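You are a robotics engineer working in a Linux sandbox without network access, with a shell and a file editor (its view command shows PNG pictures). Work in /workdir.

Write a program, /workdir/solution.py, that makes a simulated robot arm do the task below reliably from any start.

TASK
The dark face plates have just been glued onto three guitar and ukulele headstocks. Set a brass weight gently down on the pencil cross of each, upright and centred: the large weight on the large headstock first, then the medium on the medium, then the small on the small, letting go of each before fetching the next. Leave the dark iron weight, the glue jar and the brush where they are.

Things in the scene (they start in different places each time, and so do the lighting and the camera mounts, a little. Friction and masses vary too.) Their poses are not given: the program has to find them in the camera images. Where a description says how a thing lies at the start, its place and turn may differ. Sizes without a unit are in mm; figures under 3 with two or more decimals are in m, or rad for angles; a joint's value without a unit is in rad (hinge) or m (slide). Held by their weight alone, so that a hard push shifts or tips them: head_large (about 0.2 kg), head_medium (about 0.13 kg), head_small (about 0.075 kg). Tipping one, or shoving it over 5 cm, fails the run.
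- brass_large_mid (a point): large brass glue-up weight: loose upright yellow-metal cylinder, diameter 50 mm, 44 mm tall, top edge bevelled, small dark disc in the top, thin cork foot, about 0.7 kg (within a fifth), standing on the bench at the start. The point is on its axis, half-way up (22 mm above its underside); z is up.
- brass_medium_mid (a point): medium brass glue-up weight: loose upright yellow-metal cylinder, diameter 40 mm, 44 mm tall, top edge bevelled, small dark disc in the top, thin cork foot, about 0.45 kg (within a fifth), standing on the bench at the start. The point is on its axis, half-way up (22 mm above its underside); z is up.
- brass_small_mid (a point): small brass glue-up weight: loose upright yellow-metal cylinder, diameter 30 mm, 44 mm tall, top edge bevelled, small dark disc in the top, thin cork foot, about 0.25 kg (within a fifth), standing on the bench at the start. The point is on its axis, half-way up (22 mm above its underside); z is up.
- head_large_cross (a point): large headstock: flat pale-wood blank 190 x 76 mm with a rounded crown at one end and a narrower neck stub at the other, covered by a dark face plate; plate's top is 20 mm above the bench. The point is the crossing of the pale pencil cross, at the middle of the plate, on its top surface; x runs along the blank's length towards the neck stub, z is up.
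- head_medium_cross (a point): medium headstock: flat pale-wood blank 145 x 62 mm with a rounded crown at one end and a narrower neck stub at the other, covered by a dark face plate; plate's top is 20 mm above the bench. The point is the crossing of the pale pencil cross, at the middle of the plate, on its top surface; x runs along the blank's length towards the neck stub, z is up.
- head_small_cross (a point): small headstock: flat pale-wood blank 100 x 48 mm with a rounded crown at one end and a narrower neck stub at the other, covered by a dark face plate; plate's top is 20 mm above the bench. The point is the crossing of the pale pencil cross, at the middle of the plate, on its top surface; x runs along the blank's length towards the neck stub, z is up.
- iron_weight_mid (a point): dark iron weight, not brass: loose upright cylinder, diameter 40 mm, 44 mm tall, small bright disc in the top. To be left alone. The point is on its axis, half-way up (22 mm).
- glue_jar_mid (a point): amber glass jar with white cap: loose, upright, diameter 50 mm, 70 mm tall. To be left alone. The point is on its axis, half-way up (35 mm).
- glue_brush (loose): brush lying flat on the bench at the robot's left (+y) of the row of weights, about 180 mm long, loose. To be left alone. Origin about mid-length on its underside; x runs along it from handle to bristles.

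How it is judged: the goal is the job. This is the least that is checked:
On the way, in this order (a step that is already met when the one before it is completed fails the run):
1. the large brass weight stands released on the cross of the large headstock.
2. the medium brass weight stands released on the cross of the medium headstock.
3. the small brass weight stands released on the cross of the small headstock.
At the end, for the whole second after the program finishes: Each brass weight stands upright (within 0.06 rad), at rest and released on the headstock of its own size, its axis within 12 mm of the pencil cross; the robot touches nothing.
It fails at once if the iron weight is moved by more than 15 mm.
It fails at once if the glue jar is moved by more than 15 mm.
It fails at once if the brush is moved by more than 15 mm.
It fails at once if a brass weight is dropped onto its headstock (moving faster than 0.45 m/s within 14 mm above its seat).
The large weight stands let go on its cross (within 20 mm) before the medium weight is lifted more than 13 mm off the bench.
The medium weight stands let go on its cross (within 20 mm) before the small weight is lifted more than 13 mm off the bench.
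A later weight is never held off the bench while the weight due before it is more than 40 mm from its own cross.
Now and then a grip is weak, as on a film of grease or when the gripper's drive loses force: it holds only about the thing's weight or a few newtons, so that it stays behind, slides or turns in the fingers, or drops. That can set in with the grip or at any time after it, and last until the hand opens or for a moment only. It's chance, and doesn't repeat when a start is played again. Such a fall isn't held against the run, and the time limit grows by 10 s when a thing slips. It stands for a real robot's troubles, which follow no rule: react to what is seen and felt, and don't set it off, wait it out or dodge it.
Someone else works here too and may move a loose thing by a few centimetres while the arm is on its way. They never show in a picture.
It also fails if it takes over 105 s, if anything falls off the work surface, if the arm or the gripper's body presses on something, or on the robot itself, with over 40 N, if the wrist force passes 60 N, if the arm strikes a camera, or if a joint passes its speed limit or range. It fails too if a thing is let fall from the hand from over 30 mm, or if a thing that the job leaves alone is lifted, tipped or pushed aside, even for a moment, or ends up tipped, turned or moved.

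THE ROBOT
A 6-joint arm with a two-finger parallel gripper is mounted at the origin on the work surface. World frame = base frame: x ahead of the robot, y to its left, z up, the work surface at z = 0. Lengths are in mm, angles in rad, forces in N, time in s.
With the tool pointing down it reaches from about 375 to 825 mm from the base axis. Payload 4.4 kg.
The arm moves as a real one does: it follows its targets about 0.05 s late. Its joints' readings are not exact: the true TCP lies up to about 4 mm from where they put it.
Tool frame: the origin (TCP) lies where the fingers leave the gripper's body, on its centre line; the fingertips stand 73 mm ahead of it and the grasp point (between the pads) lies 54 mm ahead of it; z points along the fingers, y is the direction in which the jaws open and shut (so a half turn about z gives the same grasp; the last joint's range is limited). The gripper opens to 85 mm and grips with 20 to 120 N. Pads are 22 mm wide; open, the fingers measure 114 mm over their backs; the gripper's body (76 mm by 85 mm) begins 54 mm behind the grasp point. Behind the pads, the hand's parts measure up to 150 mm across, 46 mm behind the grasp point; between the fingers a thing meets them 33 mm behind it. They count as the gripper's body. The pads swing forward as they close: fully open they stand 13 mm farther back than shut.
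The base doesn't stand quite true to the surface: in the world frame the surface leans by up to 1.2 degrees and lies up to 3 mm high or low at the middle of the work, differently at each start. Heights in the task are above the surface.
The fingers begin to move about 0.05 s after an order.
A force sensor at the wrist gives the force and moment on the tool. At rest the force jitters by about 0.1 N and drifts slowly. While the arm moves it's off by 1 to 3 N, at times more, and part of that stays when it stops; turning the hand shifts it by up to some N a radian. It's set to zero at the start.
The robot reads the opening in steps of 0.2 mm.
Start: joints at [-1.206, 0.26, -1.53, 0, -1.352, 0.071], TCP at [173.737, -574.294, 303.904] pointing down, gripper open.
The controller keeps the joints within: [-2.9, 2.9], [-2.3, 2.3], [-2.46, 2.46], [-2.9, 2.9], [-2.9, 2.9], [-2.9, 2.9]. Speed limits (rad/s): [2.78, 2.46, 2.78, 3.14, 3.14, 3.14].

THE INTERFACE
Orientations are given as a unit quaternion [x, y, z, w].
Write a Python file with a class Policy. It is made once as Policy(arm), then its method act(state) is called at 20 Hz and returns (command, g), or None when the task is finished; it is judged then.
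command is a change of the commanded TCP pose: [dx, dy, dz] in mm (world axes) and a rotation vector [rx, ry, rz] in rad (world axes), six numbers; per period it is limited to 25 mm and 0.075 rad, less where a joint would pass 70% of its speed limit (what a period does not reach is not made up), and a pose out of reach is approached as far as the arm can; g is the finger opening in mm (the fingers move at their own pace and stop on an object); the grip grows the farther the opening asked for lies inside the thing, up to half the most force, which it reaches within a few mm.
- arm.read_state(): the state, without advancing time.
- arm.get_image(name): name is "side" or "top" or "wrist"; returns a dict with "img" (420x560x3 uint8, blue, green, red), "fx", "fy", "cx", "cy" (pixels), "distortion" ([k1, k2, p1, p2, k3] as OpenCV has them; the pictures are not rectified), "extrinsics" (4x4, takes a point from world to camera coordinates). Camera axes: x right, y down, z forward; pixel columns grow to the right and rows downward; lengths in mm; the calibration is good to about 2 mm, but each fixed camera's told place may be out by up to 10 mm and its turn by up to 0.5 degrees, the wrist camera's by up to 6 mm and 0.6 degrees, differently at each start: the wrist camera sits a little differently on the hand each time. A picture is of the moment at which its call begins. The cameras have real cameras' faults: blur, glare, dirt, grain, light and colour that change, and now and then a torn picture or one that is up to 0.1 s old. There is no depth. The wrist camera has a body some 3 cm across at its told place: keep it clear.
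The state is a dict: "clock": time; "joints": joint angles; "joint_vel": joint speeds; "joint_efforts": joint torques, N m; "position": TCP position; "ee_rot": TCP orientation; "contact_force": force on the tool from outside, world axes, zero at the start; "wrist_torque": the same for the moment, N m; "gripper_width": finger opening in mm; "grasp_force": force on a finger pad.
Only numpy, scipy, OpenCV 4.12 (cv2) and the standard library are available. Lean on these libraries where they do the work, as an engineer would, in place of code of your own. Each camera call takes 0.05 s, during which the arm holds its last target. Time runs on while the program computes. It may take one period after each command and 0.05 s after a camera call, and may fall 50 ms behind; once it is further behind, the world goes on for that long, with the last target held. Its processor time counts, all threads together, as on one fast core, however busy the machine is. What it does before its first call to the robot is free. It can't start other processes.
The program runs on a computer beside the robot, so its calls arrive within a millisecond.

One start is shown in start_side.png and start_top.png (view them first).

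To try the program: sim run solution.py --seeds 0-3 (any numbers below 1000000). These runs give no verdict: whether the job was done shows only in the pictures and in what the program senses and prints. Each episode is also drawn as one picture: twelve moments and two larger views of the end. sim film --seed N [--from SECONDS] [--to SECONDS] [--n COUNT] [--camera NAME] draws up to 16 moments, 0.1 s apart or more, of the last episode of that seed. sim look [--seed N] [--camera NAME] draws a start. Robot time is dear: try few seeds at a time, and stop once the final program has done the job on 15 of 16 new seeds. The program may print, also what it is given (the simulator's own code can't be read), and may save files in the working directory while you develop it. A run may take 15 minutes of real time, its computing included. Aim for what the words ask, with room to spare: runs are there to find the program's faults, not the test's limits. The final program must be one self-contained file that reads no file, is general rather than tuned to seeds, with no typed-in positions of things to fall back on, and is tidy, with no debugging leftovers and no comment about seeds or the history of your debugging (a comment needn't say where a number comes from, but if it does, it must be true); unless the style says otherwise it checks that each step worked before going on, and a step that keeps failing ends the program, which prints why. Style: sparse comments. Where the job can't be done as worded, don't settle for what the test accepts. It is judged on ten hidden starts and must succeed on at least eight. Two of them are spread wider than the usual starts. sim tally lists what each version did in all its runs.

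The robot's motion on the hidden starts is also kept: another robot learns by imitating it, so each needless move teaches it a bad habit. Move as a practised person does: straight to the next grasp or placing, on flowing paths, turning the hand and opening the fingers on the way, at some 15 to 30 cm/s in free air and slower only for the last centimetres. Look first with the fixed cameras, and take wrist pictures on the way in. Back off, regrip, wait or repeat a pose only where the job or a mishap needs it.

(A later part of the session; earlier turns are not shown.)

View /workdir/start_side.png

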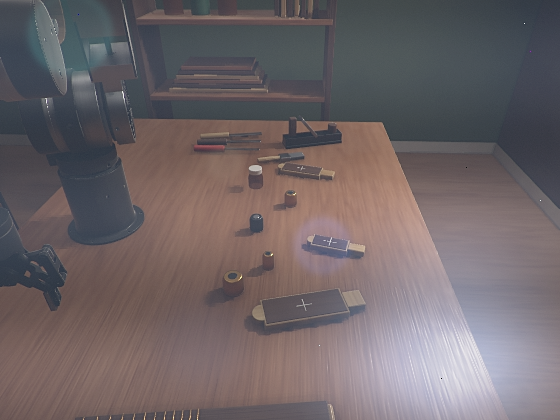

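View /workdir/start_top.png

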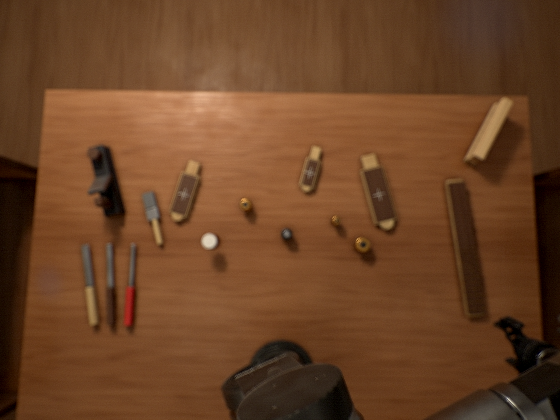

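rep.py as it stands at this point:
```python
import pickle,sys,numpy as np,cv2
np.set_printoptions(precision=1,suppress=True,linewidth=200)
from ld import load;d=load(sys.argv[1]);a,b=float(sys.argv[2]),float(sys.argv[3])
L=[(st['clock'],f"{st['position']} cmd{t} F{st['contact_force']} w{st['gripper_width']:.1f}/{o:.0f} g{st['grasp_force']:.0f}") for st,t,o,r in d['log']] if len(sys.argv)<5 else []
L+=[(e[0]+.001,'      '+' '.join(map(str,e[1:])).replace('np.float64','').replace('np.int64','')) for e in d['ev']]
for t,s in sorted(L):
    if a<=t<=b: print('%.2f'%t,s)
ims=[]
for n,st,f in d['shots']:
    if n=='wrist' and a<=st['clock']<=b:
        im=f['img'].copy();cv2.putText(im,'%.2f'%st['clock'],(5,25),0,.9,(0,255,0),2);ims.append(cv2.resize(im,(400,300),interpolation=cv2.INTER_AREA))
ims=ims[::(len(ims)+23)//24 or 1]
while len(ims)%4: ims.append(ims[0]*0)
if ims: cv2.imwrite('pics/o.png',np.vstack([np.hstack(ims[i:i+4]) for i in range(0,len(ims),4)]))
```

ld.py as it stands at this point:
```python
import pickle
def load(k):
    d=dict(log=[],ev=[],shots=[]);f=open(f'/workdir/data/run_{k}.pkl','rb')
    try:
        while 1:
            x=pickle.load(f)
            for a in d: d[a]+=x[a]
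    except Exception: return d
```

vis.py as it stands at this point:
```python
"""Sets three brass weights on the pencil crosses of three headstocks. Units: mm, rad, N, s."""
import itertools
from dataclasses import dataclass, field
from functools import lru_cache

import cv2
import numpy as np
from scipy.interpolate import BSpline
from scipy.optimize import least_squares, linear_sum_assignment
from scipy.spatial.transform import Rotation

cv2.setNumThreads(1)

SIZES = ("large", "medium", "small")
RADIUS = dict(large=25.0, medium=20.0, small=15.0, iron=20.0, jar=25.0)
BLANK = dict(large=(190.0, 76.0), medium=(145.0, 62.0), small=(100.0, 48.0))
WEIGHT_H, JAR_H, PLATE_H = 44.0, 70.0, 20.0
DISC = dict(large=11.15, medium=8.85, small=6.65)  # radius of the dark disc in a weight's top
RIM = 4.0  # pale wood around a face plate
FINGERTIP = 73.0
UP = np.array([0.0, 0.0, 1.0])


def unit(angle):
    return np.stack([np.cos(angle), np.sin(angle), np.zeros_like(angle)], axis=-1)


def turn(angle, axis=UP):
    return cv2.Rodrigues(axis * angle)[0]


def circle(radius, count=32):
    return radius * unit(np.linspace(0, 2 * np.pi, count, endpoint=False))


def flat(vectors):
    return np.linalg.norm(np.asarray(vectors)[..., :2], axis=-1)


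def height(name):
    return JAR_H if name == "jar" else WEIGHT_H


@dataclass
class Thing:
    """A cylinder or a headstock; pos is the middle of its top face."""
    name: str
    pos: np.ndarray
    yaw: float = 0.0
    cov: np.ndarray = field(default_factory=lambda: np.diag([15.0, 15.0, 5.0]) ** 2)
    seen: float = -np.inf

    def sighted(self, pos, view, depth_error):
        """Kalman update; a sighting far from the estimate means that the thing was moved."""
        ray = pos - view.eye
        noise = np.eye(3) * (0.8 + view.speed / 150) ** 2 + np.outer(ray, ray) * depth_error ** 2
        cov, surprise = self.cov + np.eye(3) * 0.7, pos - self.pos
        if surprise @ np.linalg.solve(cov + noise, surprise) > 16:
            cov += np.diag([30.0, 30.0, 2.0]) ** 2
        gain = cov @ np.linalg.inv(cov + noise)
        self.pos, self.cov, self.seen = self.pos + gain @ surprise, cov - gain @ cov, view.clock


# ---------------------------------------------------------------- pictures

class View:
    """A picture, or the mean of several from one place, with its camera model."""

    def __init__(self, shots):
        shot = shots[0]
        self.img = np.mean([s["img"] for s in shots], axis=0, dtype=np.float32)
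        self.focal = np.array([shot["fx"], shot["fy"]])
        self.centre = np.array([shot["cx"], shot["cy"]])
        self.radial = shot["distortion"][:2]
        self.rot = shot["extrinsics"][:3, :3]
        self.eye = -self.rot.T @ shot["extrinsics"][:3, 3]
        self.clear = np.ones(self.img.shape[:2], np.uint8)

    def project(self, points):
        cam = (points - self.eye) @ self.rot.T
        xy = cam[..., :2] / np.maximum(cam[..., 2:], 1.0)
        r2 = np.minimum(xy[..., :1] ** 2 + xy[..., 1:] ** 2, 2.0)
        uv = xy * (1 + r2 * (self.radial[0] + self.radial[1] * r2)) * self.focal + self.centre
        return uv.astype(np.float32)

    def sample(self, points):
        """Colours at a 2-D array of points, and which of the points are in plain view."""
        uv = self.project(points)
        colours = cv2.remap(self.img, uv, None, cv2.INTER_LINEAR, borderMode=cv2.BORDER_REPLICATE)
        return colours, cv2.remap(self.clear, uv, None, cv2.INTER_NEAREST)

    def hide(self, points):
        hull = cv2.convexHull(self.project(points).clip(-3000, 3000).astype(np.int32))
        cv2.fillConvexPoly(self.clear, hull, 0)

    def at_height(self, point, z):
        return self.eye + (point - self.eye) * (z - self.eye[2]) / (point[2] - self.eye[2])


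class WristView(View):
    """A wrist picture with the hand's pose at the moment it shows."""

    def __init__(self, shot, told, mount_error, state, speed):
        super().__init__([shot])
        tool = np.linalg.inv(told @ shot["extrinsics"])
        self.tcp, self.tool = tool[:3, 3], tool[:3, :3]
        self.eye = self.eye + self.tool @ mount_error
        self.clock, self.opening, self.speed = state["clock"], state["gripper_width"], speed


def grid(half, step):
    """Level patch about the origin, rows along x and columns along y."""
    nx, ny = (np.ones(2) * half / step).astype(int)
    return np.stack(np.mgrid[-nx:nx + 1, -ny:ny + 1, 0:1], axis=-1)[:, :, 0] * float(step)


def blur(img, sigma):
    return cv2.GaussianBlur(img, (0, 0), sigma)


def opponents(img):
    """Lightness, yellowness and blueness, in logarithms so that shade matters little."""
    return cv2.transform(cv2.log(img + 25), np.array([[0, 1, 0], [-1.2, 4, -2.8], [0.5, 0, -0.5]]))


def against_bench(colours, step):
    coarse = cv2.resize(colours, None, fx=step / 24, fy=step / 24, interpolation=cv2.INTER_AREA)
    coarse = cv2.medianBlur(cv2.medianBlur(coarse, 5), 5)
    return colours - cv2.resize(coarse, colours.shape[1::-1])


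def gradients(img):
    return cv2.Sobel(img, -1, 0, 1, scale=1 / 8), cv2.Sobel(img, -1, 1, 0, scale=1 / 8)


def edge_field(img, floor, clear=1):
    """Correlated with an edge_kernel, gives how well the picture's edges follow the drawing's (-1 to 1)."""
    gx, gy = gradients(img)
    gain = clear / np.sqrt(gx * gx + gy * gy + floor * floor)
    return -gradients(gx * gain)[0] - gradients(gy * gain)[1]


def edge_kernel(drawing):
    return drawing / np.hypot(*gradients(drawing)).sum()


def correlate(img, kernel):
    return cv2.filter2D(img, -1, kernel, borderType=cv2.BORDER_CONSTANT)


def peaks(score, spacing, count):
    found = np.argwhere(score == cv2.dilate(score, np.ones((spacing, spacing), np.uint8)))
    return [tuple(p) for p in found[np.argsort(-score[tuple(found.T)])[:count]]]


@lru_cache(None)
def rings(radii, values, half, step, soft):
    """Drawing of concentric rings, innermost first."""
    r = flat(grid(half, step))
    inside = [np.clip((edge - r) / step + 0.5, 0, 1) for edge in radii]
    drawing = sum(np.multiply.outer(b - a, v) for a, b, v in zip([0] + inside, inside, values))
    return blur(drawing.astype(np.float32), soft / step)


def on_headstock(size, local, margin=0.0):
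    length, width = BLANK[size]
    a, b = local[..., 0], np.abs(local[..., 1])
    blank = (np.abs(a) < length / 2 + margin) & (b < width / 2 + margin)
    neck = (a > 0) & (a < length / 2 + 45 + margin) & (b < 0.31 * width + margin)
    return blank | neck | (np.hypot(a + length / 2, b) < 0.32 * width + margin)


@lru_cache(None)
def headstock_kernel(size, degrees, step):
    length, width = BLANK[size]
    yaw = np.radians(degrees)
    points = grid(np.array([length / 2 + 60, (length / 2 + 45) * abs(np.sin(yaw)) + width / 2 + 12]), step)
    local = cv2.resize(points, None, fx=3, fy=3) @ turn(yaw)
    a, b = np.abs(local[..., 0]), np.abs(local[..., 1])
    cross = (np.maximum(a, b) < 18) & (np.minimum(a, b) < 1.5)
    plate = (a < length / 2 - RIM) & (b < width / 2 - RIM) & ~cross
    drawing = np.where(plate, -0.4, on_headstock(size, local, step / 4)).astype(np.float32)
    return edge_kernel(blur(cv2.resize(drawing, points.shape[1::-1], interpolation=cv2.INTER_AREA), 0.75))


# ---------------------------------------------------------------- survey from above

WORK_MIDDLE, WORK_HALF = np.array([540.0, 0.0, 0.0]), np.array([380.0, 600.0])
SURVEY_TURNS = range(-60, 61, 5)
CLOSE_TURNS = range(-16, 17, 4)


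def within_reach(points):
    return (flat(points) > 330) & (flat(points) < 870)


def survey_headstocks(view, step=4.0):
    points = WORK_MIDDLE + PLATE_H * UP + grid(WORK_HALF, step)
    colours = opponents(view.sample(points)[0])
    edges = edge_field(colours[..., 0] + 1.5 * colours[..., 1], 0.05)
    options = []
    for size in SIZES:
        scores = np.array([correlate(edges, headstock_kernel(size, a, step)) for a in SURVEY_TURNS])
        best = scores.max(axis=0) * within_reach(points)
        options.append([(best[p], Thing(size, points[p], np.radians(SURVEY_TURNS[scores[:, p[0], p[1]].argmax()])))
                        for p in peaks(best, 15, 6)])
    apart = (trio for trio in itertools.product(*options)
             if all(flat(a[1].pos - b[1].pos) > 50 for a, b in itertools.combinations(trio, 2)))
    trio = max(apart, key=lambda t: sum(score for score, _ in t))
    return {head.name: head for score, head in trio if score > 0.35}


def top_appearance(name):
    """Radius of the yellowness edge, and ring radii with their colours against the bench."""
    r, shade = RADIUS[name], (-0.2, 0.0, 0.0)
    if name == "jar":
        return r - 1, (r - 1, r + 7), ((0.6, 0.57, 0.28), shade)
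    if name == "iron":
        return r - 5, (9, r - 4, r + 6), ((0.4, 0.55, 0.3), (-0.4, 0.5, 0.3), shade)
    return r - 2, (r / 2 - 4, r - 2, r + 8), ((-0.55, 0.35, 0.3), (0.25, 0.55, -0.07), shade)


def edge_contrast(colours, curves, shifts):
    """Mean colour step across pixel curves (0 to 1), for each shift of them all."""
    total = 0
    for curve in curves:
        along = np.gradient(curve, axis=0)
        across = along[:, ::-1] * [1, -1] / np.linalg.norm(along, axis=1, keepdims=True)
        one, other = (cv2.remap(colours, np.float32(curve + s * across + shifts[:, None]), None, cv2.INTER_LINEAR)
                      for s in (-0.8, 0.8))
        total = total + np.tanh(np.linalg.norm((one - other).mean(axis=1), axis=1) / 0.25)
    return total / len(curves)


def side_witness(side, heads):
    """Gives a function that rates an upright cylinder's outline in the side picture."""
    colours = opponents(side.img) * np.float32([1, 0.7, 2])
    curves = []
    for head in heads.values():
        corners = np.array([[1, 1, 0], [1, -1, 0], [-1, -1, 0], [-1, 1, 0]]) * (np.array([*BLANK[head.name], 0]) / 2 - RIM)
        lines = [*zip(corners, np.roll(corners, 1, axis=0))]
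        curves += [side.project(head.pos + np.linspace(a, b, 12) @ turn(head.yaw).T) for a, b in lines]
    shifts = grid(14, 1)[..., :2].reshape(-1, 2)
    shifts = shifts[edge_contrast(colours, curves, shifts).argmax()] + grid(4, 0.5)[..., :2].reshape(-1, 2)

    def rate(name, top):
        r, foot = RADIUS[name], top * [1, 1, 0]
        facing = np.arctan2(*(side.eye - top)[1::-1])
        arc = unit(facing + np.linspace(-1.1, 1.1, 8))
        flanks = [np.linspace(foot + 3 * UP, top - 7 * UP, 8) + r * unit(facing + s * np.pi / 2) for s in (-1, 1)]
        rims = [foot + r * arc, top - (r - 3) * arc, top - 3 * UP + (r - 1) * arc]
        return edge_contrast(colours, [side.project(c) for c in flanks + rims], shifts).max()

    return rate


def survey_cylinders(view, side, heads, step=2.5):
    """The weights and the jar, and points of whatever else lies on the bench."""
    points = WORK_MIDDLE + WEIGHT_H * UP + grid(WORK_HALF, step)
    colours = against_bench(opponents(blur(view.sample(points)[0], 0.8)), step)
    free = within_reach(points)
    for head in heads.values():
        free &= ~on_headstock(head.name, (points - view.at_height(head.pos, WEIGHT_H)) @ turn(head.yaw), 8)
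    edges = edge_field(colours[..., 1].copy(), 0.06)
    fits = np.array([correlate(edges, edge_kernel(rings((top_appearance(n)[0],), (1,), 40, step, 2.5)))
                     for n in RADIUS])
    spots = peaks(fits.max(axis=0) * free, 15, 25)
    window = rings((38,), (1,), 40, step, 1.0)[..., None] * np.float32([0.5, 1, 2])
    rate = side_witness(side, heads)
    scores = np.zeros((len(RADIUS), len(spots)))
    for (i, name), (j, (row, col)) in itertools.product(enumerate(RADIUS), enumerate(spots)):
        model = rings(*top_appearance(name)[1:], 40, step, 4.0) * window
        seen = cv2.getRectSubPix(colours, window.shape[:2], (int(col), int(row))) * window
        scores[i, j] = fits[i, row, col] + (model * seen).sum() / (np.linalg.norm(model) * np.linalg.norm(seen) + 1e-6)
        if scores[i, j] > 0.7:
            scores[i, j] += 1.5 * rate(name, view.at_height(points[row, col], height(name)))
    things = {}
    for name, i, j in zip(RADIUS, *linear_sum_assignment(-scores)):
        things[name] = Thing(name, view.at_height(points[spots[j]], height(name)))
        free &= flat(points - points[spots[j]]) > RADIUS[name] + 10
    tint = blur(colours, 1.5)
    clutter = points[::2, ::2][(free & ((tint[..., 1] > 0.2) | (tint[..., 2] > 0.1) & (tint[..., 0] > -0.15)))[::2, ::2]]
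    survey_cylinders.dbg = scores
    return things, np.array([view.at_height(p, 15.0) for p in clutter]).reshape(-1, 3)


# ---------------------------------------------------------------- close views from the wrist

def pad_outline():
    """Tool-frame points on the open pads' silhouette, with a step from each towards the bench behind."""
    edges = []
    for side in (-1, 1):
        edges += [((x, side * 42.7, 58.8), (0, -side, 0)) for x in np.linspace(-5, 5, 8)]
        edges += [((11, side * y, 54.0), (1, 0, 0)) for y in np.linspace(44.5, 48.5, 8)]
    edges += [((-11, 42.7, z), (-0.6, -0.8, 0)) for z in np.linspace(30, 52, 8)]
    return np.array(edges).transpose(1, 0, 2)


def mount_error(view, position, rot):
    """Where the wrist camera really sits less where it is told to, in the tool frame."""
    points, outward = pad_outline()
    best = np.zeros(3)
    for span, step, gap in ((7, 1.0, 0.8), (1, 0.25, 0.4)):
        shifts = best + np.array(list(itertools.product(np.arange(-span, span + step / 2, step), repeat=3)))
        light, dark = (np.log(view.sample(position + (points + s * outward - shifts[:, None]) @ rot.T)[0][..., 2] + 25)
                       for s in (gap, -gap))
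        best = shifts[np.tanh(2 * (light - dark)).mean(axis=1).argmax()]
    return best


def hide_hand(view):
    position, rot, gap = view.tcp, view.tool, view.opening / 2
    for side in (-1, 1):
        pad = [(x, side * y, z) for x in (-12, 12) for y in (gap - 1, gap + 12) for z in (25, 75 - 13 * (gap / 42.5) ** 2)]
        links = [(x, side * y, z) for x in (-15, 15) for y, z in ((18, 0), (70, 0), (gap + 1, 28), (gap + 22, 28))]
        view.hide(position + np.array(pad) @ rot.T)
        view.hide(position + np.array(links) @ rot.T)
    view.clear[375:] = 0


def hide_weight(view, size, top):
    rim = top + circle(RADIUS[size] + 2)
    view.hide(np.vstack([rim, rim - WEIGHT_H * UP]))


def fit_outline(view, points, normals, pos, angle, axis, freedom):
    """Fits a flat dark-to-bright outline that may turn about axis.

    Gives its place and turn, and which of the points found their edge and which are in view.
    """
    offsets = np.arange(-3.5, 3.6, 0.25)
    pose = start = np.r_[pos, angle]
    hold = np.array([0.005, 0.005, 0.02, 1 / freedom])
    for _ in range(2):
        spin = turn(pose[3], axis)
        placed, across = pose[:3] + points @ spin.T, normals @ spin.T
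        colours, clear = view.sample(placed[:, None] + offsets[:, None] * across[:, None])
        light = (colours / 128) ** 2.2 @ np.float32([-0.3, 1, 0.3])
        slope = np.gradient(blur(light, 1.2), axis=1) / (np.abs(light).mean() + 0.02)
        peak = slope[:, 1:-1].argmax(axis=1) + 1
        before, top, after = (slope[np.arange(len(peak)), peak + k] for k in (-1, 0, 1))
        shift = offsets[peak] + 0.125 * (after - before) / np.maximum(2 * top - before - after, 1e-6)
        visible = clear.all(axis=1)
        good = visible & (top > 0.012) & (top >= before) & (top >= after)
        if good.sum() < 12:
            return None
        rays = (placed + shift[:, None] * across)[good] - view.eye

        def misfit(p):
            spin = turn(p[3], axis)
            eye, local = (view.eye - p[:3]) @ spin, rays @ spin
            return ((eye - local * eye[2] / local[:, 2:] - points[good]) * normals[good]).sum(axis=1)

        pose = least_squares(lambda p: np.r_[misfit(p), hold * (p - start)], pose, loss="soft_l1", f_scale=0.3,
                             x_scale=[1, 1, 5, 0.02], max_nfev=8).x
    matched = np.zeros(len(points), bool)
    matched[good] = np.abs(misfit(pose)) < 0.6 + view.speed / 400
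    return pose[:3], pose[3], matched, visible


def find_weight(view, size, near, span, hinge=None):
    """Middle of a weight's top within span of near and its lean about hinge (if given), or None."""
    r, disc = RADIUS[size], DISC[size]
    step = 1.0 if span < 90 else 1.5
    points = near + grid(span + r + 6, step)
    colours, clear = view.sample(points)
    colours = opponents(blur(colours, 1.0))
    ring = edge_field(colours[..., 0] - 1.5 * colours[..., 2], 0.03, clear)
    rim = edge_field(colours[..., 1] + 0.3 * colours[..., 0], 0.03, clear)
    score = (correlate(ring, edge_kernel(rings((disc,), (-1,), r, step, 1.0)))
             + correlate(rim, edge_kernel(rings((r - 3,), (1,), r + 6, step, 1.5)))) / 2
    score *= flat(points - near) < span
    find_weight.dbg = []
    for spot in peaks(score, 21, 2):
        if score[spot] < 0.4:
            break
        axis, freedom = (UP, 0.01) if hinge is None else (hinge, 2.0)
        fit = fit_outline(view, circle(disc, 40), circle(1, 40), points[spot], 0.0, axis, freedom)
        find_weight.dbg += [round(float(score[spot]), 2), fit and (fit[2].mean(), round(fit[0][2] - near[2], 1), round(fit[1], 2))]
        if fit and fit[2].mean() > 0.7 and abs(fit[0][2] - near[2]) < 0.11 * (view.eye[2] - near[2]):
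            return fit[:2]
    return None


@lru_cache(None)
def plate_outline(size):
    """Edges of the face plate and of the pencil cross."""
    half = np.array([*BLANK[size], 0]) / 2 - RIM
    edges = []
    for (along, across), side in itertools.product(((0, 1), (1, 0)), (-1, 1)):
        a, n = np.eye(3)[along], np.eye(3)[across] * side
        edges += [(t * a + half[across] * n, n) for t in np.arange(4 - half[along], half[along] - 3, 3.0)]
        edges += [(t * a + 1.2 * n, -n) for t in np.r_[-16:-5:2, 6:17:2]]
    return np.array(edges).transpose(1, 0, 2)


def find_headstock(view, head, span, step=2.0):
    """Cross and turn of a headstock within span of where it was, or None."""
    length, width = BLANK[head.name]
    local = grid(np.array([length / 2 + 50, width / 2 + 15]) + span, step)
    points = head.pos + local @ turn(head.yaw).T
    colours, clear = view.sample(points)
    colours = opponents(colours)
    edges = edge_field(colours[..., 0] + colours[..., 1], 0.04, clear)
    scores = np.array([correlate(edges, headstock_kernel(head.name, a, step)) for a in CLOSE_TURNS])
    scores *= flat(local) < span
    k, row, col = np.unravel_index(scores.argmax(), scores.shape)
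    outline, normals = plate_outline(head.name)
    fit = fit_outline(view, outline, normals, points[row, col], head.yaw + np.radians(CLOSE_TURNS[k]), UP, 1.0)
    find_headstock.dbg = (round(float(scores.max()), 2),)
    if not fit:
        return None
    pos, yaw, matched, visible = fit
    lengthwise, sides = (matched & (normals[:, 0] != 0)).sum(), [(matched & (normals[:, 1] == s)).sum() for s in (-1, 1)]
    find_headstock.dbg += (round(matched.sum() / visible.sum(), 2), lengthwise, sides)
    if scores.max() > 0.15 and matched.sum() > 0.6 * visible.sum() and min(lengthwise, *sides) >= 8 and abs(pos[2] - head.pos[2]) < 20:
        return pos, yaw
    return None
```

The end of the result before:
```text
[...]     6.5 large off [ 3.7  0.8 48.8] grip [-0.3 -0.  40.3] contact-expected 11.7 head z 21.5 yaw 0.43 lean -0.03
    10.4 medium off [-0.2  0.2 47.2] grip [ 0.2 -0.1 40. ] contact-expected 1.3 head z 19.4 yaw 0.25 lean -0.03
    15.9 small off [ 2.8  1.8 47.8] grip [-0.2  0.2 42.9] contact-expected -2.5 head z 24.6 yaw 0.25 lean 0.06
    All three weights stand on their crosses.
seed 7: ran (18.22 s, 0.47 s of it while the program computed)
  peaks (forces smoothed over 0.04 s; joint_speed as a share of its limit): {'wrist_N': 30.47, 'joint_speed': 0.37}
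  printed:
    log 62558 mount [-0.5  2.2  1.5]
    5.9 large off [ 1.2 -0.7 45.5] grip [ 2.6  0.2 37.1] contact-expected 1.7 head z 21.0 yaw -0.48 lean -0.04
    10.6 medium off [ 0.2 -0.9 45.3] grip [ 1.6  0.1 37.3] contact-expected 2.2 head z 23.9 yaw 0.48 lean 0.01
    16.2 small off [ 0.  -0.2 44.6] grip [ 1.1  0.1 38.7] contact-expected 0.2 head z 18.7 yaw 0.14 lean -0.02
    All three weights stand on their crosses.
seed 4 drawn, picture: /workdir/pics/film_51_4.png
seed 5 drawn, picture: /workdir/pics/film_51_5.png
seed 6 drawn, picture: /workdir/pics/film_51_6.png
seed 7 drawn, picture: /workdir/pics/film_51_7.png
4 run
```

```bash
cd /workdir; python3 rep.py 18440 5.3 6.7;echo; python3 rep.py 29930 15.5 19.2 x; echo; python3 rep.py 42951 15 16.3 | grep cmd; python3 rep.py 42951 13 29 x;python3 rep.py 42951 13.4 21 x >/dev/null
```

View /workdir/pics/o.png

View /workdir/pics/film_47_1.png

```text
5.31 [433.6 125.8 146.2] cmd[456.  105.  144.1] F[-1.   4.1 -6.5] w48.0/44 g64
5.36 [444.1 117.  150.2] cmd[471.1  91.5 144.1] F[-0.7  1.4 -7.3] w48.0/44 g64
5.41 [456.8 105.8 152.5] cmd[486.1  77.9 144.1] F[-0.8  1.  -5.9] w48.0/44 g64
5.41       grip large True [-0.2 -0.  40.2 -2.1] [0.65, ((1.0), (0.3), (-0.02))]
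5.41       head large False [566.7   5.3  20. ] (0.17, (1.0), (7), [(0), (34)])
5.51 [478.7  86.2 150.2] cmd[496.2  68.9 144.2] F[ 0.8  1.  -4.6] w48.0/44 g64
5.56 [485.9  77.3 147.1] cmd[511.2  55.4 144.2] F[-1.7 -0.3 -5.6] w48.0/44 g64
5.61 [495.   66.9 144.9] cmd[524.5  39.7 144.9] F[-3.2  1.3 -6.7] w48.0/44 g64
5.61       grip large True [-0.1 -0.1 40.1 -1.7] [0.65, ((1.0), (0.7), (-0.03))]
5.61       head large True [563.1   1.2  21.7] (0.21, (0.91), (24), [(30), (42)])
5.71 [514.9  48.9 142.8] cmd[533.8  30.1 144.6] F[ 0.2  2.3 -6.9] w48.0/44 g64
5.76 [522.3  39.7 142.5] cmd[546.1  18.1 142.3] F[-4.   1.1 -6.7] w48.0/44 g64
5.81 [531.8  28.9 143.1] cmd[552.4  11.5 139.8] F[-3.7  0.2 -5.4] w48.0/44 g64
5.81       grip large True [-0.2 -0.1 40.2 -1.5] [0.65, ((1.0), (0.4), (-0.03))]
5.81       head large True [562.8   0.9  21.9] (0.27, (1.0), (29), [(39), (47)])
5.91 [550.3  12.6 142.4] cmd[557.3   6.7 136.3] F[ 1.2 -1.2 -5.5] w48.0/44 g64
5.96 [554.5   8.8 140. ] cmd[561.8   2.5 129.8] F[ 0.1  0.  -5.2] w48.0/44 g64
6.01 [557.2   5.  136.7] cmd[562.9   1.  125.5] F[-0.3 -0.  -5.4] w48.0/44 g64
6.01       grip large True [-0.2 -0.1 40.2 -1.9] [0.64, ((1.0), (0.5), (-0.03))]
6.01       head large True [563.    0.3  21.3] (0.32, (1.0), (21), [(27), (37)])
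6.11 [560.8   0.1 128. ] cmd[563.2   0.6 121.5] F[-1.4 -0.9 -6.2] w48.0/44 g64
6.16 [561.6  -0.2 124. ] cmd[563.2   0.5 116.9] F[-1.7 -0.5 -7.9] w48.0/49 g64
6.21 [563.   -0.1 121. ] cmd[563.2   0.4 114.7] F[-1.8 -0.3 -6.2] w48.0/49 g64
6.21       grip large True [-0.3 -0.  40.3 -1.7] [0.64, ((1.0), (0.4), (-0.04))]
6.21       head large True [562.9   0.2  21.4] (0.29, (0.99), (20), [(25), (36)])
6.31 [564.6   0.  117.8] cmd[563.2   0.4 112.7] F[-1.4 -0.  -2.8] w49.5/49 g1
6.36 [565.4   0.1 117.5] cmd[563.2   0.4 117.5] F[-2.4  0.   5.1] w49.3/74 g3
6.41 [566.    0.1 117.4] cmd[563.2   0.4 117.5] F[-1.8 -0.3  6.8] w49.3/74 g5
6.46 [566.1   0.1 117.7] cmd[563.2   0.4 117.5] F[-0.5 -0.5  0.3] w55.2/74 g0
6.51 [566.3   0.1 118. ] cmd[563.2   0.4 119.2] F[-0.7 -0.1  0.2] w62.4/74 g0
6.51       head large True [563.    0.2  21.5] (0.26, (0.93), (16), [(23), (32)])
6.51       wt large True [566.7   0.9  70.3] [0.54, ((1.0), (-8.2), (0.0))]
6.61 [566.3   0.1 118.5] cmd[563.2   0.4 129.7] F[-0.2 -0.5 -0.3] w73.8/74 g0
6.66 [564.5  -0.  119.3] cmd[563.2   0.4 136.7] F[-0.2 -0.2 -1.4] w74.0/74 g0

15.68       wt small True [ 484.5 -357.4   43.8] [0.79, ((0.85), (5.3), (-0.0))]
15.88       wt small True [ 484.4 -358.2   43.6] [0.78, ((0.85), (4.0), (0.0))]
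16.08       wt small True [ 484.6 -358.8   43.4] [0.71, ((0.85), (0.5), (-0.0))]
16.28       wt small True [ 484.6 -359.2   42.7] [0.71, ((0.875), (-1.0), (-0.0))]
16.98       grip small True [-2.5  0.1 43.4 -7.6] [0.45, ((0.9), (-6.0), (-0.14))]
16.98       head small False [ 580.1 -246.6   19.4] (0.25, (0.85), (11), [(12), (6)])
17.18       grip small True [-2.5  0.2 43.5 -5.7] [0.5, ((0.925), (-2.0), (-0.06))]
17.18       head small True [ 580.8 -248.3   19.1] (0.41, (1.0), (35), [(28), (27)])
17.38       grip small True [-2.6  0.2 43.6 -5.1] [0.47, ((0.95), (-2.4), (-0.01))]
17.38       head small True [ 580.9 -248.3   19.2] (0.65, (0.96), (35), [(36), (41)])
17.58       grip small True [-2.5  0.2 43.6 -5.1] [0.47, ((0.925), (-1.7), (-0.01))]
17.58       head small True [ 581.  -247.9   19.2] (0.66, (1.0), (43), [(37), (41)])
17.78       grip small True [-2.5  0.1 43.6 -6.6] [0.46, ((0.9), (-1.6), (-0.03))]
17.78       head small True [ 581.  -247.6   18.7] (0.39, (1.0), (17), [(19), (22)])
17.98       grip small True [-2.5  0.2 43.7 -8.2] [0.47, ((0.9), (-2.2), (-0.04))]
17.98       head small True [ 581.  -247.3   18.2] (0.27, (1.0), (11), [(9), (11)])
19.03       head small True [ 580.7 -247.1   17.5] (0.25, (0.97), (11), [(12), (9)])
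19.03       wt small True [ 586.6 -247.3   64. ] [0.71, ((0.85), (1.8), (0.0))]

15.02 [537.9 328.5 149.7] cmd[543.8 285.  141.5] F[-0.1  1.4 -1.1] w28.0/24 g60
15.07 [542.6 311.9 150.1] cmd[545.7 264.1 142. ] F[ 0.   2.9 -0.8] w28.0/24 g60
15.17 [549.8 282.4 147.5] cmd[548.3 250.7 141.6] F[-5.1 -1.  -1.5] w28.0/24 g60
15.22 [558.  273.2 142.8] cmd[552.6 233.8 139.3] F[ 3.5  4.6 -4.2] w28.0/24 g60
15.27 [558.5 257.3 137.5] cmd[553.3 223.9 136.2] F[ 2.   4.8 -3.7] w28.0/24 g60
15.37 [547.4 225.5 136.2] cmd[554.3 218.3 133.4] F[-8.9 -6.6 -4.1] w28.0/24 g60
15.42 [555.9 223.7 140.3] cmd[556.  211.  126.6] F[3.9 1.6 0.2] w28.0/24 g60
15.47 [560.  219.8 141.7] cmd[556.1 209.2 122.7] F[ 2.1  2.2 -0.4] w28.0/24 g60
15.57 [555.1 208.3 136. ] cmd[556.2 208.4 118.5] F[-5.4 -2.5 -3.6] w28.0/24 g60
15.62 [559.1 209.1 134. ] cmd[556.1 208.3 113.8] F[ 1.4  1.1 -2.1] w28.0/24 g60
15.67 [560.3 209.5 130.5] cmd[556.  208.3 111.3] F[-0.2  1.  -2.8] w28.0/29 g60
15.77 [558.7 209.  121.5] cmd[556.  208.2 109.3] F[-1.3  0.8 -4. ] w28.0/29 g60
15.82 [559.4 209.4 118. ] cmd[556.  208.2 107.7] F[ 0.5  1.  -3.1] w29.4/29 g14
15.87 [559.  209.4 114.1] cmd[556.  208.2 106.3] F[-0.   0.5 -2.6] w29.4/29 g13
15.92 [557.8 208.8 110.3] cmd[556.  208.2 105.2] F[ 0.2  0.8 -3.1] w29.4/29 g13
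15.97 [556.7 208.4 107.2] cmd[555.9 208.2 104.3] F[-0.4  0.5 -2.6] w29.4/29 g13
16.02 [556.9 208.4 105.7] cmd[555.9 208.2 105.7] F[ 0.3  3.6 27.4] w29.4/54 g15
16.07 [557.3 208.6 105.4] cmd[555.9 208.2 105.7] F[-0.8  3.5 23.1] w29.4/54 g15
16.12 [557.2 208.5 105.2] cmd[555.9 208.2 105.7] F[0.4 1.1 1.3] w35.3/54 g0
16.17 [557.1 208.5 105.2] cmd[555.9 208.2 105.7] F[0.3 0.9 0.8] w42.7/54 g0
16.27 [557.1 208.5 105.2] cmd[555.9 208.2 107.5] F[-0.2  0.8  0.3] w53.9/54 g0
13.12       wt small True [518.5 356.   45. ] [0.79, ((0.75), (4.2), (0.0))]
13.32       wt small True [518.8 356.1  45.4] [0.8, ((0.8), (5.7), (-0.0))]
13.52       wt small True [519.  356.3  46. ] [0.8, ((0.825), (8.0), (0.0))]
13.72       wt small True [519.5 357.   47.3] [0.73, ((0.8), (9.3), (-0.0))]
13.92       wt small True [520.4 359.3  50.8] [0.73, ((0.75), (7.1), (-0.0))]
14.67       grip small True [ 2.5  0.  36.9  0. ] [0.44, ((0.725), (31.8), (-0.24))]
14.67       head small False [568.9 214.   20.6] (0.01,)
14.87       grip small True [ 2.5  0.  36.9  0. ] [0.46, ((0.825), (18.0), (-0.1))]
14.87       head small False [568.9 214.   20.6] (0.07, (0.35), (4), [(2), (2)])
15.07       grip small True [  1.   -0.2  42.5 -16.8] [0.56, ((0.95), (6.4), (-0.27))]
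15.07       head small True [569.7 216.4  18.2] (0.34, (0.91), (17), [(17), (16)])
15.27       grip small True [  1.1  -0.2  42.7 -20.5] [0.47, ((0.775), (2.8), (-0.24))]
15.27       head small True [569.6 216.5  18.1] (0.32, (0.94), (11), [(11), (8)])
15.47       grip small True [  1.1  -0.2  42.7 -20.5] [0.69, ((0.625), (33.9), (-0.21))]
15.47       head small False [569.6 216.5  18.1] (0.22, (1.0), (11), [(4), (9)])
15.67       grip small True [  1.1  -0.2  42.7 -20.5] [0.64, ((0.725), (32.1), (-0.01))]
15.67       head small False [569.6 216.5  18.1] (0.2, (1.0), (11), [(3), (7)])
16.17       head small True [569.2 215.8  19.4] (0.24, (1.0), (11), [(16), (9)])
16.17       wt small True [584.3 224.7  65.9] [0.61, ((1.0), (-0.3), (-0.0))]
17.12       wt small False [584.3 224.7  44. ] [0.84, ((0.75), (39.7), (0.0)), 0.54, ((0.325), (-10.6), (0.0))]
17.12       wt small True [585.8 227.   82.9] [0.69, ((0.775), (21.0), (-0.0))]
17.47       wt small True [586.2 227.2  82.7] [0.54, ((1.0), (-0.2), (0.0))]
17.67       wt small True [587.4 227.8  81. ] [0.41, ((0.325), (22.6), (0.0)), 0.4, ((0.85), (-11.2), (0.0))]
17.87       wt small False [587.4 227.8  81. ] [0.45, ((0.725), (22.0), (-0.0))]
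18.72       grip small True [ -1.1  -0.2  56.9 -23.2] [0.68, ((0.725), (15.0), (-0.41))]
18.97       grip small True [ -1.5  -0.1  57.  -16.6] [0.55, ((0.75), (1.5), (-0.27))]
21.02       grip small True [ -1.2  -0.1  56.3 -16.1] [0.56, ((0.775), (2.2), (-0.28))]
21.02       head small True [569.  215.7  20.1] (0.66, (0.94), (37), [(39), (41)])
21.32       grip small True [ -0.8  -0.3  56.6 -23. ] [0.44, ((0.75), (3.4), (-0.42))]
21.32       head small True [569.  215.6  20.2] (0.7, (0.96), (41), [(41), (41)])
21.52       grip small True [ -1.4  -0.1  56.9 -16.2] [0.47, ((0.8), (1.5), (-0.26))]
21.52       head small True [569.1 215.6  20.5] (0.76, (0.87), (29), [(41), (41)])
21.72       grip small True [ -0.7  -0.2  56.5 -22.4] [0.49, ((0.75), (4.4), (-0.17))]
21.72       head small True [569.1 215.5  20.5] (0.44, (1.0), (23), [(17), (28)])
21.92       grip small True [ -0.7  -0.3  56.4 -22.9] [0.42, ((0.775), (4.5), (-0.07))]
21.92       head small False [569.1 215.5  20.5] (0.2, (1.0), (11), [(5), (8)])
22.12       grip small True [ -0.7  -0.3  56.4 -22.9] [0.63, ((0.825), (29.3), (0.05))]
22.12       head small True [569.  215.4  20.4] (0.23, (1.0), (11), [(8), (9)])
22.32       grip small True [ -0.7  -0.3  56.4 -22.9] [0.62, ((0.85), (29.7), (0.23))]
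22.32       head small True [569.  215.4  20.3] (0.22, (1.0), (11), [(8), (8)])
23.17       head small True [569.  215.6  19.8] (0.24, (1.0), (11), [(18), (9)])
23.17       wt small True [580.3 222.2  68.4] [0.58, ((1.0), (1.1), (0.0))]
24.07       wt small False [580.3 222.2  44. ] [0.83, ((0.75), (39.6), (0.0)), 0.57, ((0.35), (10.0), (0.0))]
24.07       wt small True [585.7 226.   81.8] [0.7, ((0.775), (19.7), (0.0))]
24.42       wt small True [586.1 226.2  81.7] [0.55, ((1.0), (1.8), (0.0))]
24.62       wt small False [586.1 226.2  81.7] [0.44, ((0.425), (36.1), (0.0)), 0.42, ((0.725), (30.1), (-0.0))]
24.82       wt small False [586.1 226.2  81.7] [0.42, ((0.625), (12.0), (-0.0))]
25.02       wt small False [586.1 226.2  81.7] [0.42, ((0.45), (3.1), (0.0))]
25.77       grip small True [  2.7  -0.2  60.1 -21.3] [0.42, ((0.75), (-5.1), (-0.39))]
26.67       wt small False [586.3 226.   44. ] [0.52, ((0.75), (65.3), (-0.0)), 0.49, ((0.725), (51.8), (0.0))]
26.67       wt small False [586.3 226.   64. ] [0.56, ((0.75), (44.3), (-0.0)), 0.51, ((0.475), (26.5), (0.0))]
```

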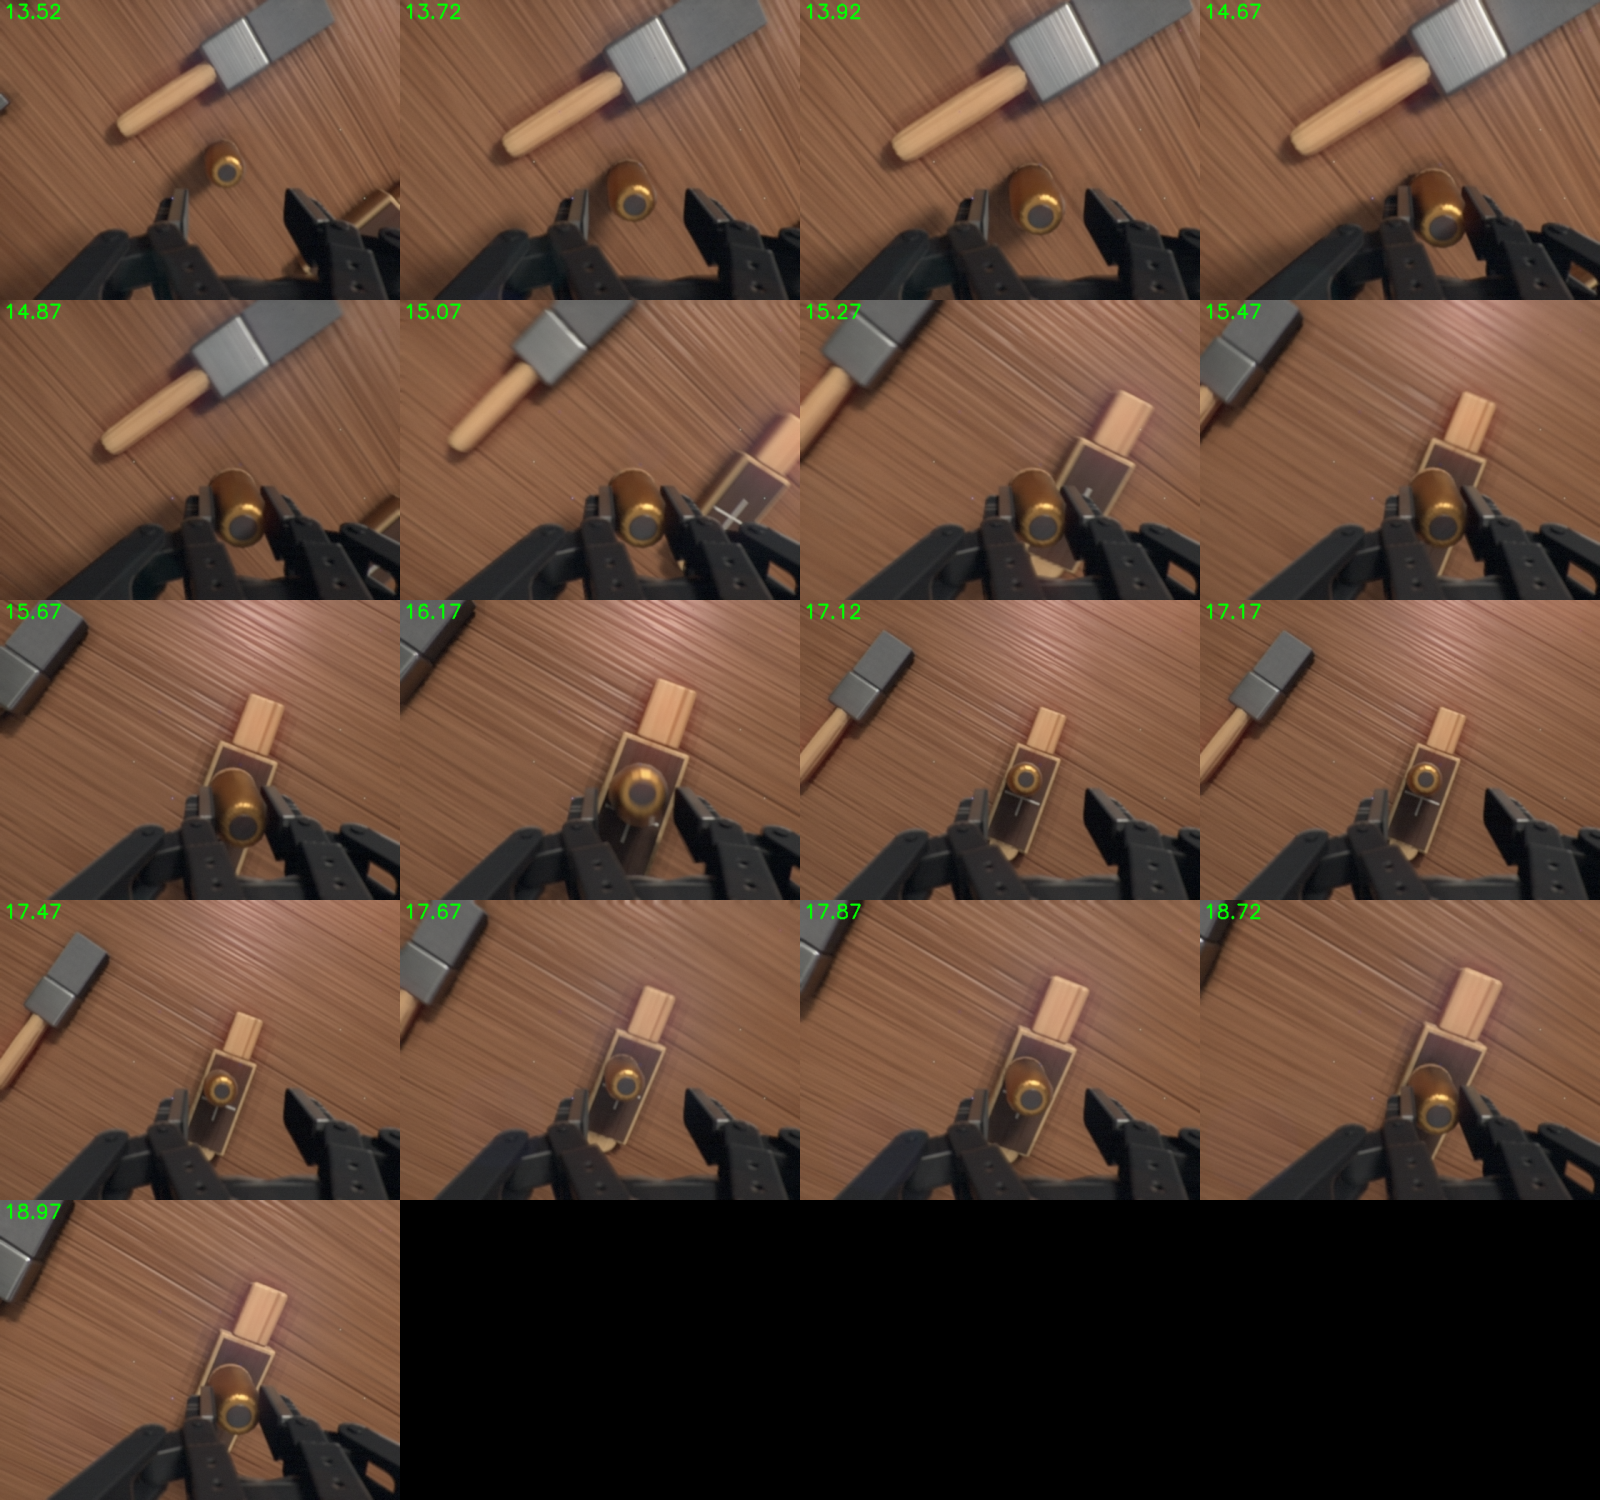

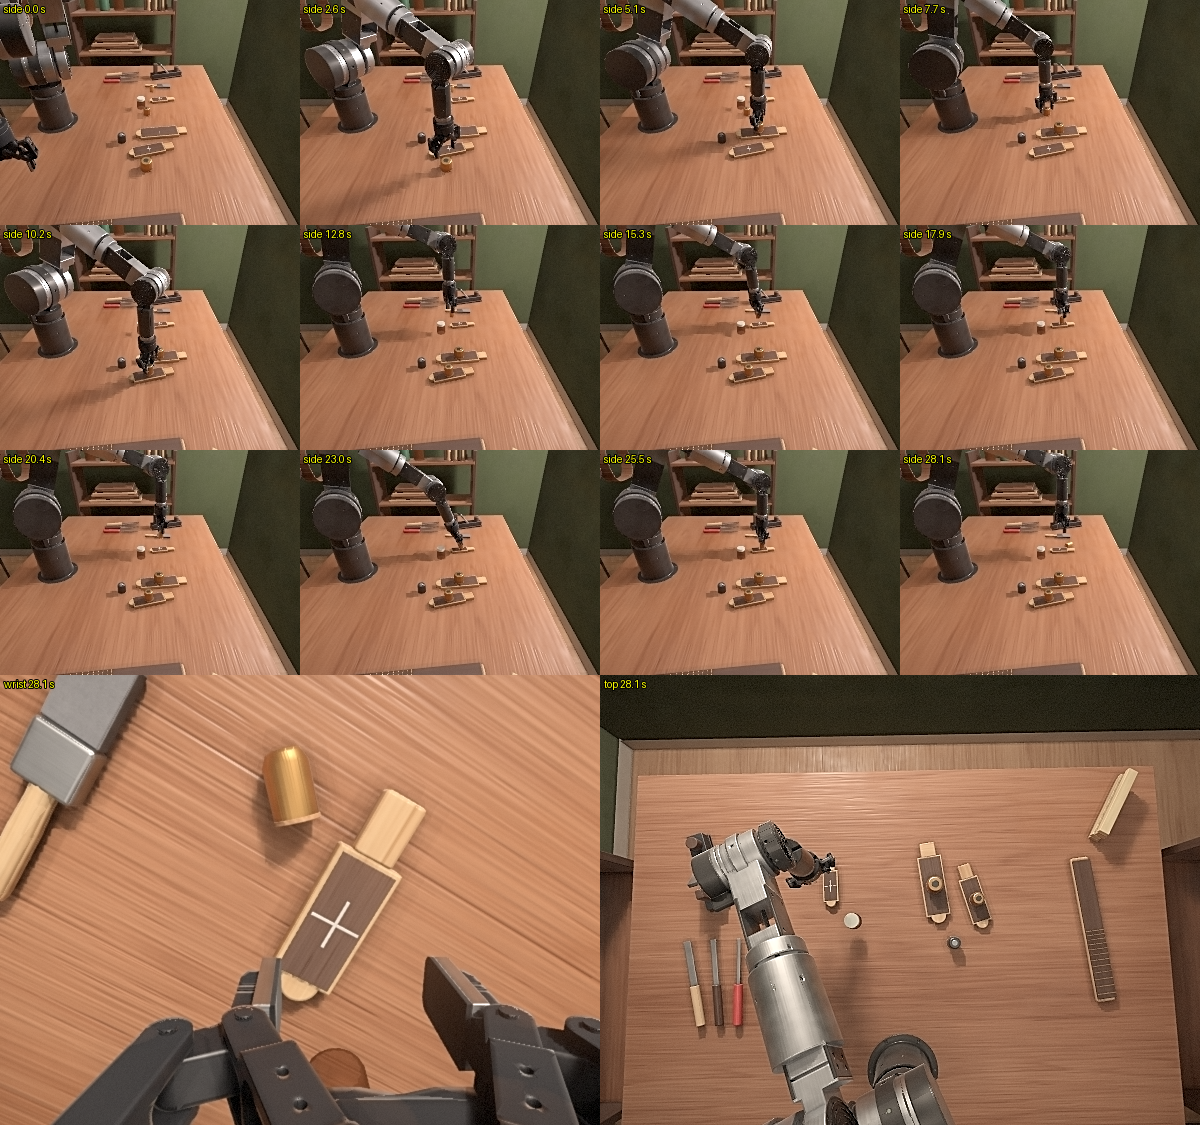

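```bash
cd /workdir; python3 - <<'E'
s=open('vis.py').read()
s=s.replace('''def fit_outline(view, points, normals, pos, angle, axis, freedom):
    """Fits a flat dark-to-bright outline that may turn about axis.
''','''def brightness(colours):
    light = (colours[..., 1] / 128) ** 2.2
    return light / (light.mean() + 0.02)


def brassiness(colours):
    """Rises from a grey disc to the brass round it, but hardly from brass to a glint on it."""
    blue, green, red = np.moveaxis(colours, -1, 0)
    return (red - blue) / (red + blue + 30) * 2 + KK * np.minimum(green / np.median(green[:, -8:]), 1)


def fit_outline(view, tone, points, normals, pos, angle, axis, freedom):
    """Fits a flat outline across which tone rises, and which may turn about axis.
''').replace('''        light = (colours / 128) ** 2.2 @ np.float32([-0.3, 1, 0.3])
        slope = np.gradient(blur(light, 1.2), axis=1) / (np.abs(light).mean() + 0.02)
''','''        slope = np.gradient(blur(tone(colours), 1.2), axis=1)
''').replace("fit_outline(view, circle","fit_outline(view, brassiness, circle").replace("fit_outline(view, outline","fit_outline(view, brightness, outline")
s=s.replace("    offsets = np.arange(-3.5, 3.6, 0.25)\n","").replace("    for _ in range(2):\n        spin","    for reach in (3.0, 2.0):\n        offsets = np.arange(-reach, reach + 0.1, 0.25)\n        spin").replace("green[:, -8:]","green[:, -4:]").replace("RIM = 4.0","KK=0\nRIM = 4.0")
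open('vis.py','w').write(s)
E
cat > t7.py <<'E'
import vis
from vis import *
from ld import load
import sys
np.set_printoptions(precision=1,suppress=True,linewidth=200)
def P(st): return st['position'],Rotation.from_quat(st['ee_rot']).as_matrix()
for k in sys.argv[1:]:
  d=load(k);W=[x for x in d['shots'] if x[0]=='wrist']
  m=mount_error(View([W[0][2]]),*P(W[0][1]));T=np.eye(4);T[:3,3],T[:3,:3]=P(W[0][1]);told=np.linalg.inv(W[0][2]['extrinsics']@T)
  for size in SIZES:
    E=[e for e in d['ev'] if e[1]=='grip' and e[2]==size][:6]
    txt=''
    for vis.KK in (0,.7,1.5):
      out=[]
      for e in E:
        n,st,f=min(W,key=lambda w:abs(w[1]['clock']-e[0]))
        v=WristView(f,told,m,st,0)
        r=find_weight(v,size,v.tcp+v.tool@e[4][:3],14,v.tool[:,1])
        if r is None: out.append([np.nan]*4);continue
        g=(r[0]-v.tcp)@v.tool;eye=(v.eye-v.tcp)@v.tool;y0=(eye+(g-eye)*eye[1]/(eye[1]-g[1]))[2]
        out.append([g[2]-y0,np.degrees(r[1]-np.arcsin(v.tool[2,0])),find_weight.dbg[-1][0]*10,y0])
      if E: out=np.array(out);txt+=f' | {np.nanmean(out,0)} {np.nanstd(out,0)[:2]} {np.isnan(out[:,0]).sum()}'
    if E: print(k,size,txt)
E
python3 t7.py 61847 42951 62858 1261 75618 29930 18440 62558 2>/dev/null
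```

```text
61847 large  | [ 7.5  0.2  9.7 37.8] [0.5 0.4] 0 | [ 4.5  0.9 10.  37.4] [0.2 0.3] 0 | [ 3.3  1.  10.  37.3] [0.4 0.3] 0
61847 medium  | [ 9.2  1.7 10.  37.1] [0.2 0.5] 0 | [ 5.7  1.4 10.  37. ] [0.1 0.6] 0 | [ 4.5  1.5 10.  37. ] [0.1 0.5] 0
61847 small  | [10.1  0.7 10.  38.4] [0.3 0.3] 0 | [ 5.7  0.1 10.  38.3] [0.2 0.3] 0 | [ 4.4  0.2 10.  38.3] [0.2 0.2] 0
42951 large  | [ 2.7 -1.1  9.6 40.8] [0.2 0.3] 0 | [ 1.1 -0.2 10.  40.4] [0.2 0.2] 0 | [ 0.4  0.  10.  40.3] [0.2 0.3] 0
42951 medium  | [ 4.6 -1.6 10.  42.2] [0.3 0.2] 0 | [ 2.6 -0.2 10.  41.9] [0.2 0.5] 0 | [ 2.1  0.1 10.  41.8] [0.1 0.4] 0
42951 small  | [10.3 -6.2  9.9 42.4] [0.7 2.1] 2 | [ 3.8  0.   9.8 42.5] [0.5 1. ] 0 | [ 1.8  2.1 10.  42.7] [0.8 0.7] 0
62858 large  | [ 2.8  0.9 10.  40.5] [0.2 0.2] 0 | [ 1.4  1.1 10.  40.4] [0.1 0.1] 0 | [ 0.9  1.2 10.  40.4] [0.1 0.1] 0
62858 medium  | [ 4.6  0.1 10.  39.1] [0.2 0.1] 0 | [ 2.5 -0.1 10.  39. ] [0.1 0.3] 0 | [ 1.8 -0.  10.  39. ] [0.1 0.3] 0
62858 small  | [ 4.6  0.6 10.  37.5] [0.5 0.2] 0 | [ 2.2  0.5 10.  37.4] [0.2 0.2] 0 | [ 1.4  0.7 10.  37.4] [0.1 0.2] 0
1261 large  | [ 7.3  1.6 10.  37.9] [0.2 0.1] 0 | [ 5.2  2.1 10.  37.9] [0.2 0.4] 0 | [ 4.5  2.1 10.  37.8] [0.2 0.5] 0
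1261 medium  | [ 9.   2.3 10.  39.4] [0.1 0.2] 0 | [ 6.2  2.5 10.  39.2] [0.3 0.1] 0 | [ 5.4  2.5 10.  39.2] [0.4 0.2] 0
1261 small  | [10.3  1.9 10.  38.6] [0.2 0.5] 0 | [ 6.3  1.4 10.  38.4] [0.3 0.2] 0 | [ 5.2  1.7 10.  38.4] [0.4 0.3] 0
75618 large  | [ 4.7  0.9 10.  38.2] [1.8 1.2] 0 | [ 3.2 -0.2 10.  37.7] [0.1 0.6] 0 | [ 2.4 -0.5 10.  37.5] [0.2 1. ] 0
75618 medium  | [11.3 -0.6  9.7 39.1] [0.4 1.1] 0 | [ 7.5 -0.3 10.  38.8] [0.4 0.5] 0 | [ 5.2  0.1 10.  38.7] [0.5 0.3] 0
75618 small  | [nan nan nan nan] [nan nan] 6 | [ 7.9  1.5 10.  39.7] [0.4 0.2] 0 | [ 5.2  2.6 10.  39.7] [0.4 0.3] 0
29930 large  | [ 9.4  0.  10.  38.5] [0.2 0.2] 0 | [ 5.7 -0.3 10.  38.4] [0.1 0.1] 0 | [ 3.5 -0.  10.  38.3] [0.1 0. ] 0
29930 medium  | [12.4  1.  10.  40.3] [0. 0.] 5 | [ 8.1  0.2 10.  40. ] [0.2 0.2] 0 | [ 5.4  0.7 10.  39.8] [0.1 0.1] 0
29930 small  | [nan nan nan nan] [nan nan] 6 | [11.2 -0.2 10.  42.7] [0.8 0.4] 0 | [ 9.1 -0.4 10.  42.6] [0.8 0.6] 0
18440 large  | [ 4.3 -0.6 10.  40.5] [0.1 0.4] 0 | [ 2.1  0.1 10.  40.5] [0.1 0.3] 0 | [ 1.4  0.3 10.  40.5] [0.1 0.3] 0
18440 medium  | [ 6.5 -0.2 10.  40.1] [0.3 0.7] 0 | [ 3.4  0.  10.  40.2] [0.2 0.3] 0 | [ 2.4  0.1 10.  40.2] [0.2 0.3] 0
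18440 small  | [ 7.7  2.3 10.  41.8] [0. 0.] 5 | [ 5.1  0.3 10.  41.9] [0. 0.] 5 | [ 3.4 -0.2 10.  41.8] [1.  0.2] 4
62558 large  | [ 5.7  0.4 10.  37.7] [0.3 0.2] 0 | [ 4.4 -0.5 10.  37.3] [0.1 0.2] 0 | [ 3.9 -1.  10.  37.2] [0.2 0.2] 0
62558 medium  | [10.7  1.7 10.  37.8] [0.1 0.3] 0 | [ 5.5  2.6 10.  37.9] [0.2 0.4] 0 | [ 4.1  2.7 10.  37.8] [0.2 0.4] 0
62558 small  | [11.2  2.4 10.  38.9] [0.1 0.6] 1 | [ 6.3  2.  10.  38.9] [0.3 0.8] 0 | [ 4.4  2.2 10.  38.9] [0.3 0.9] 0
```

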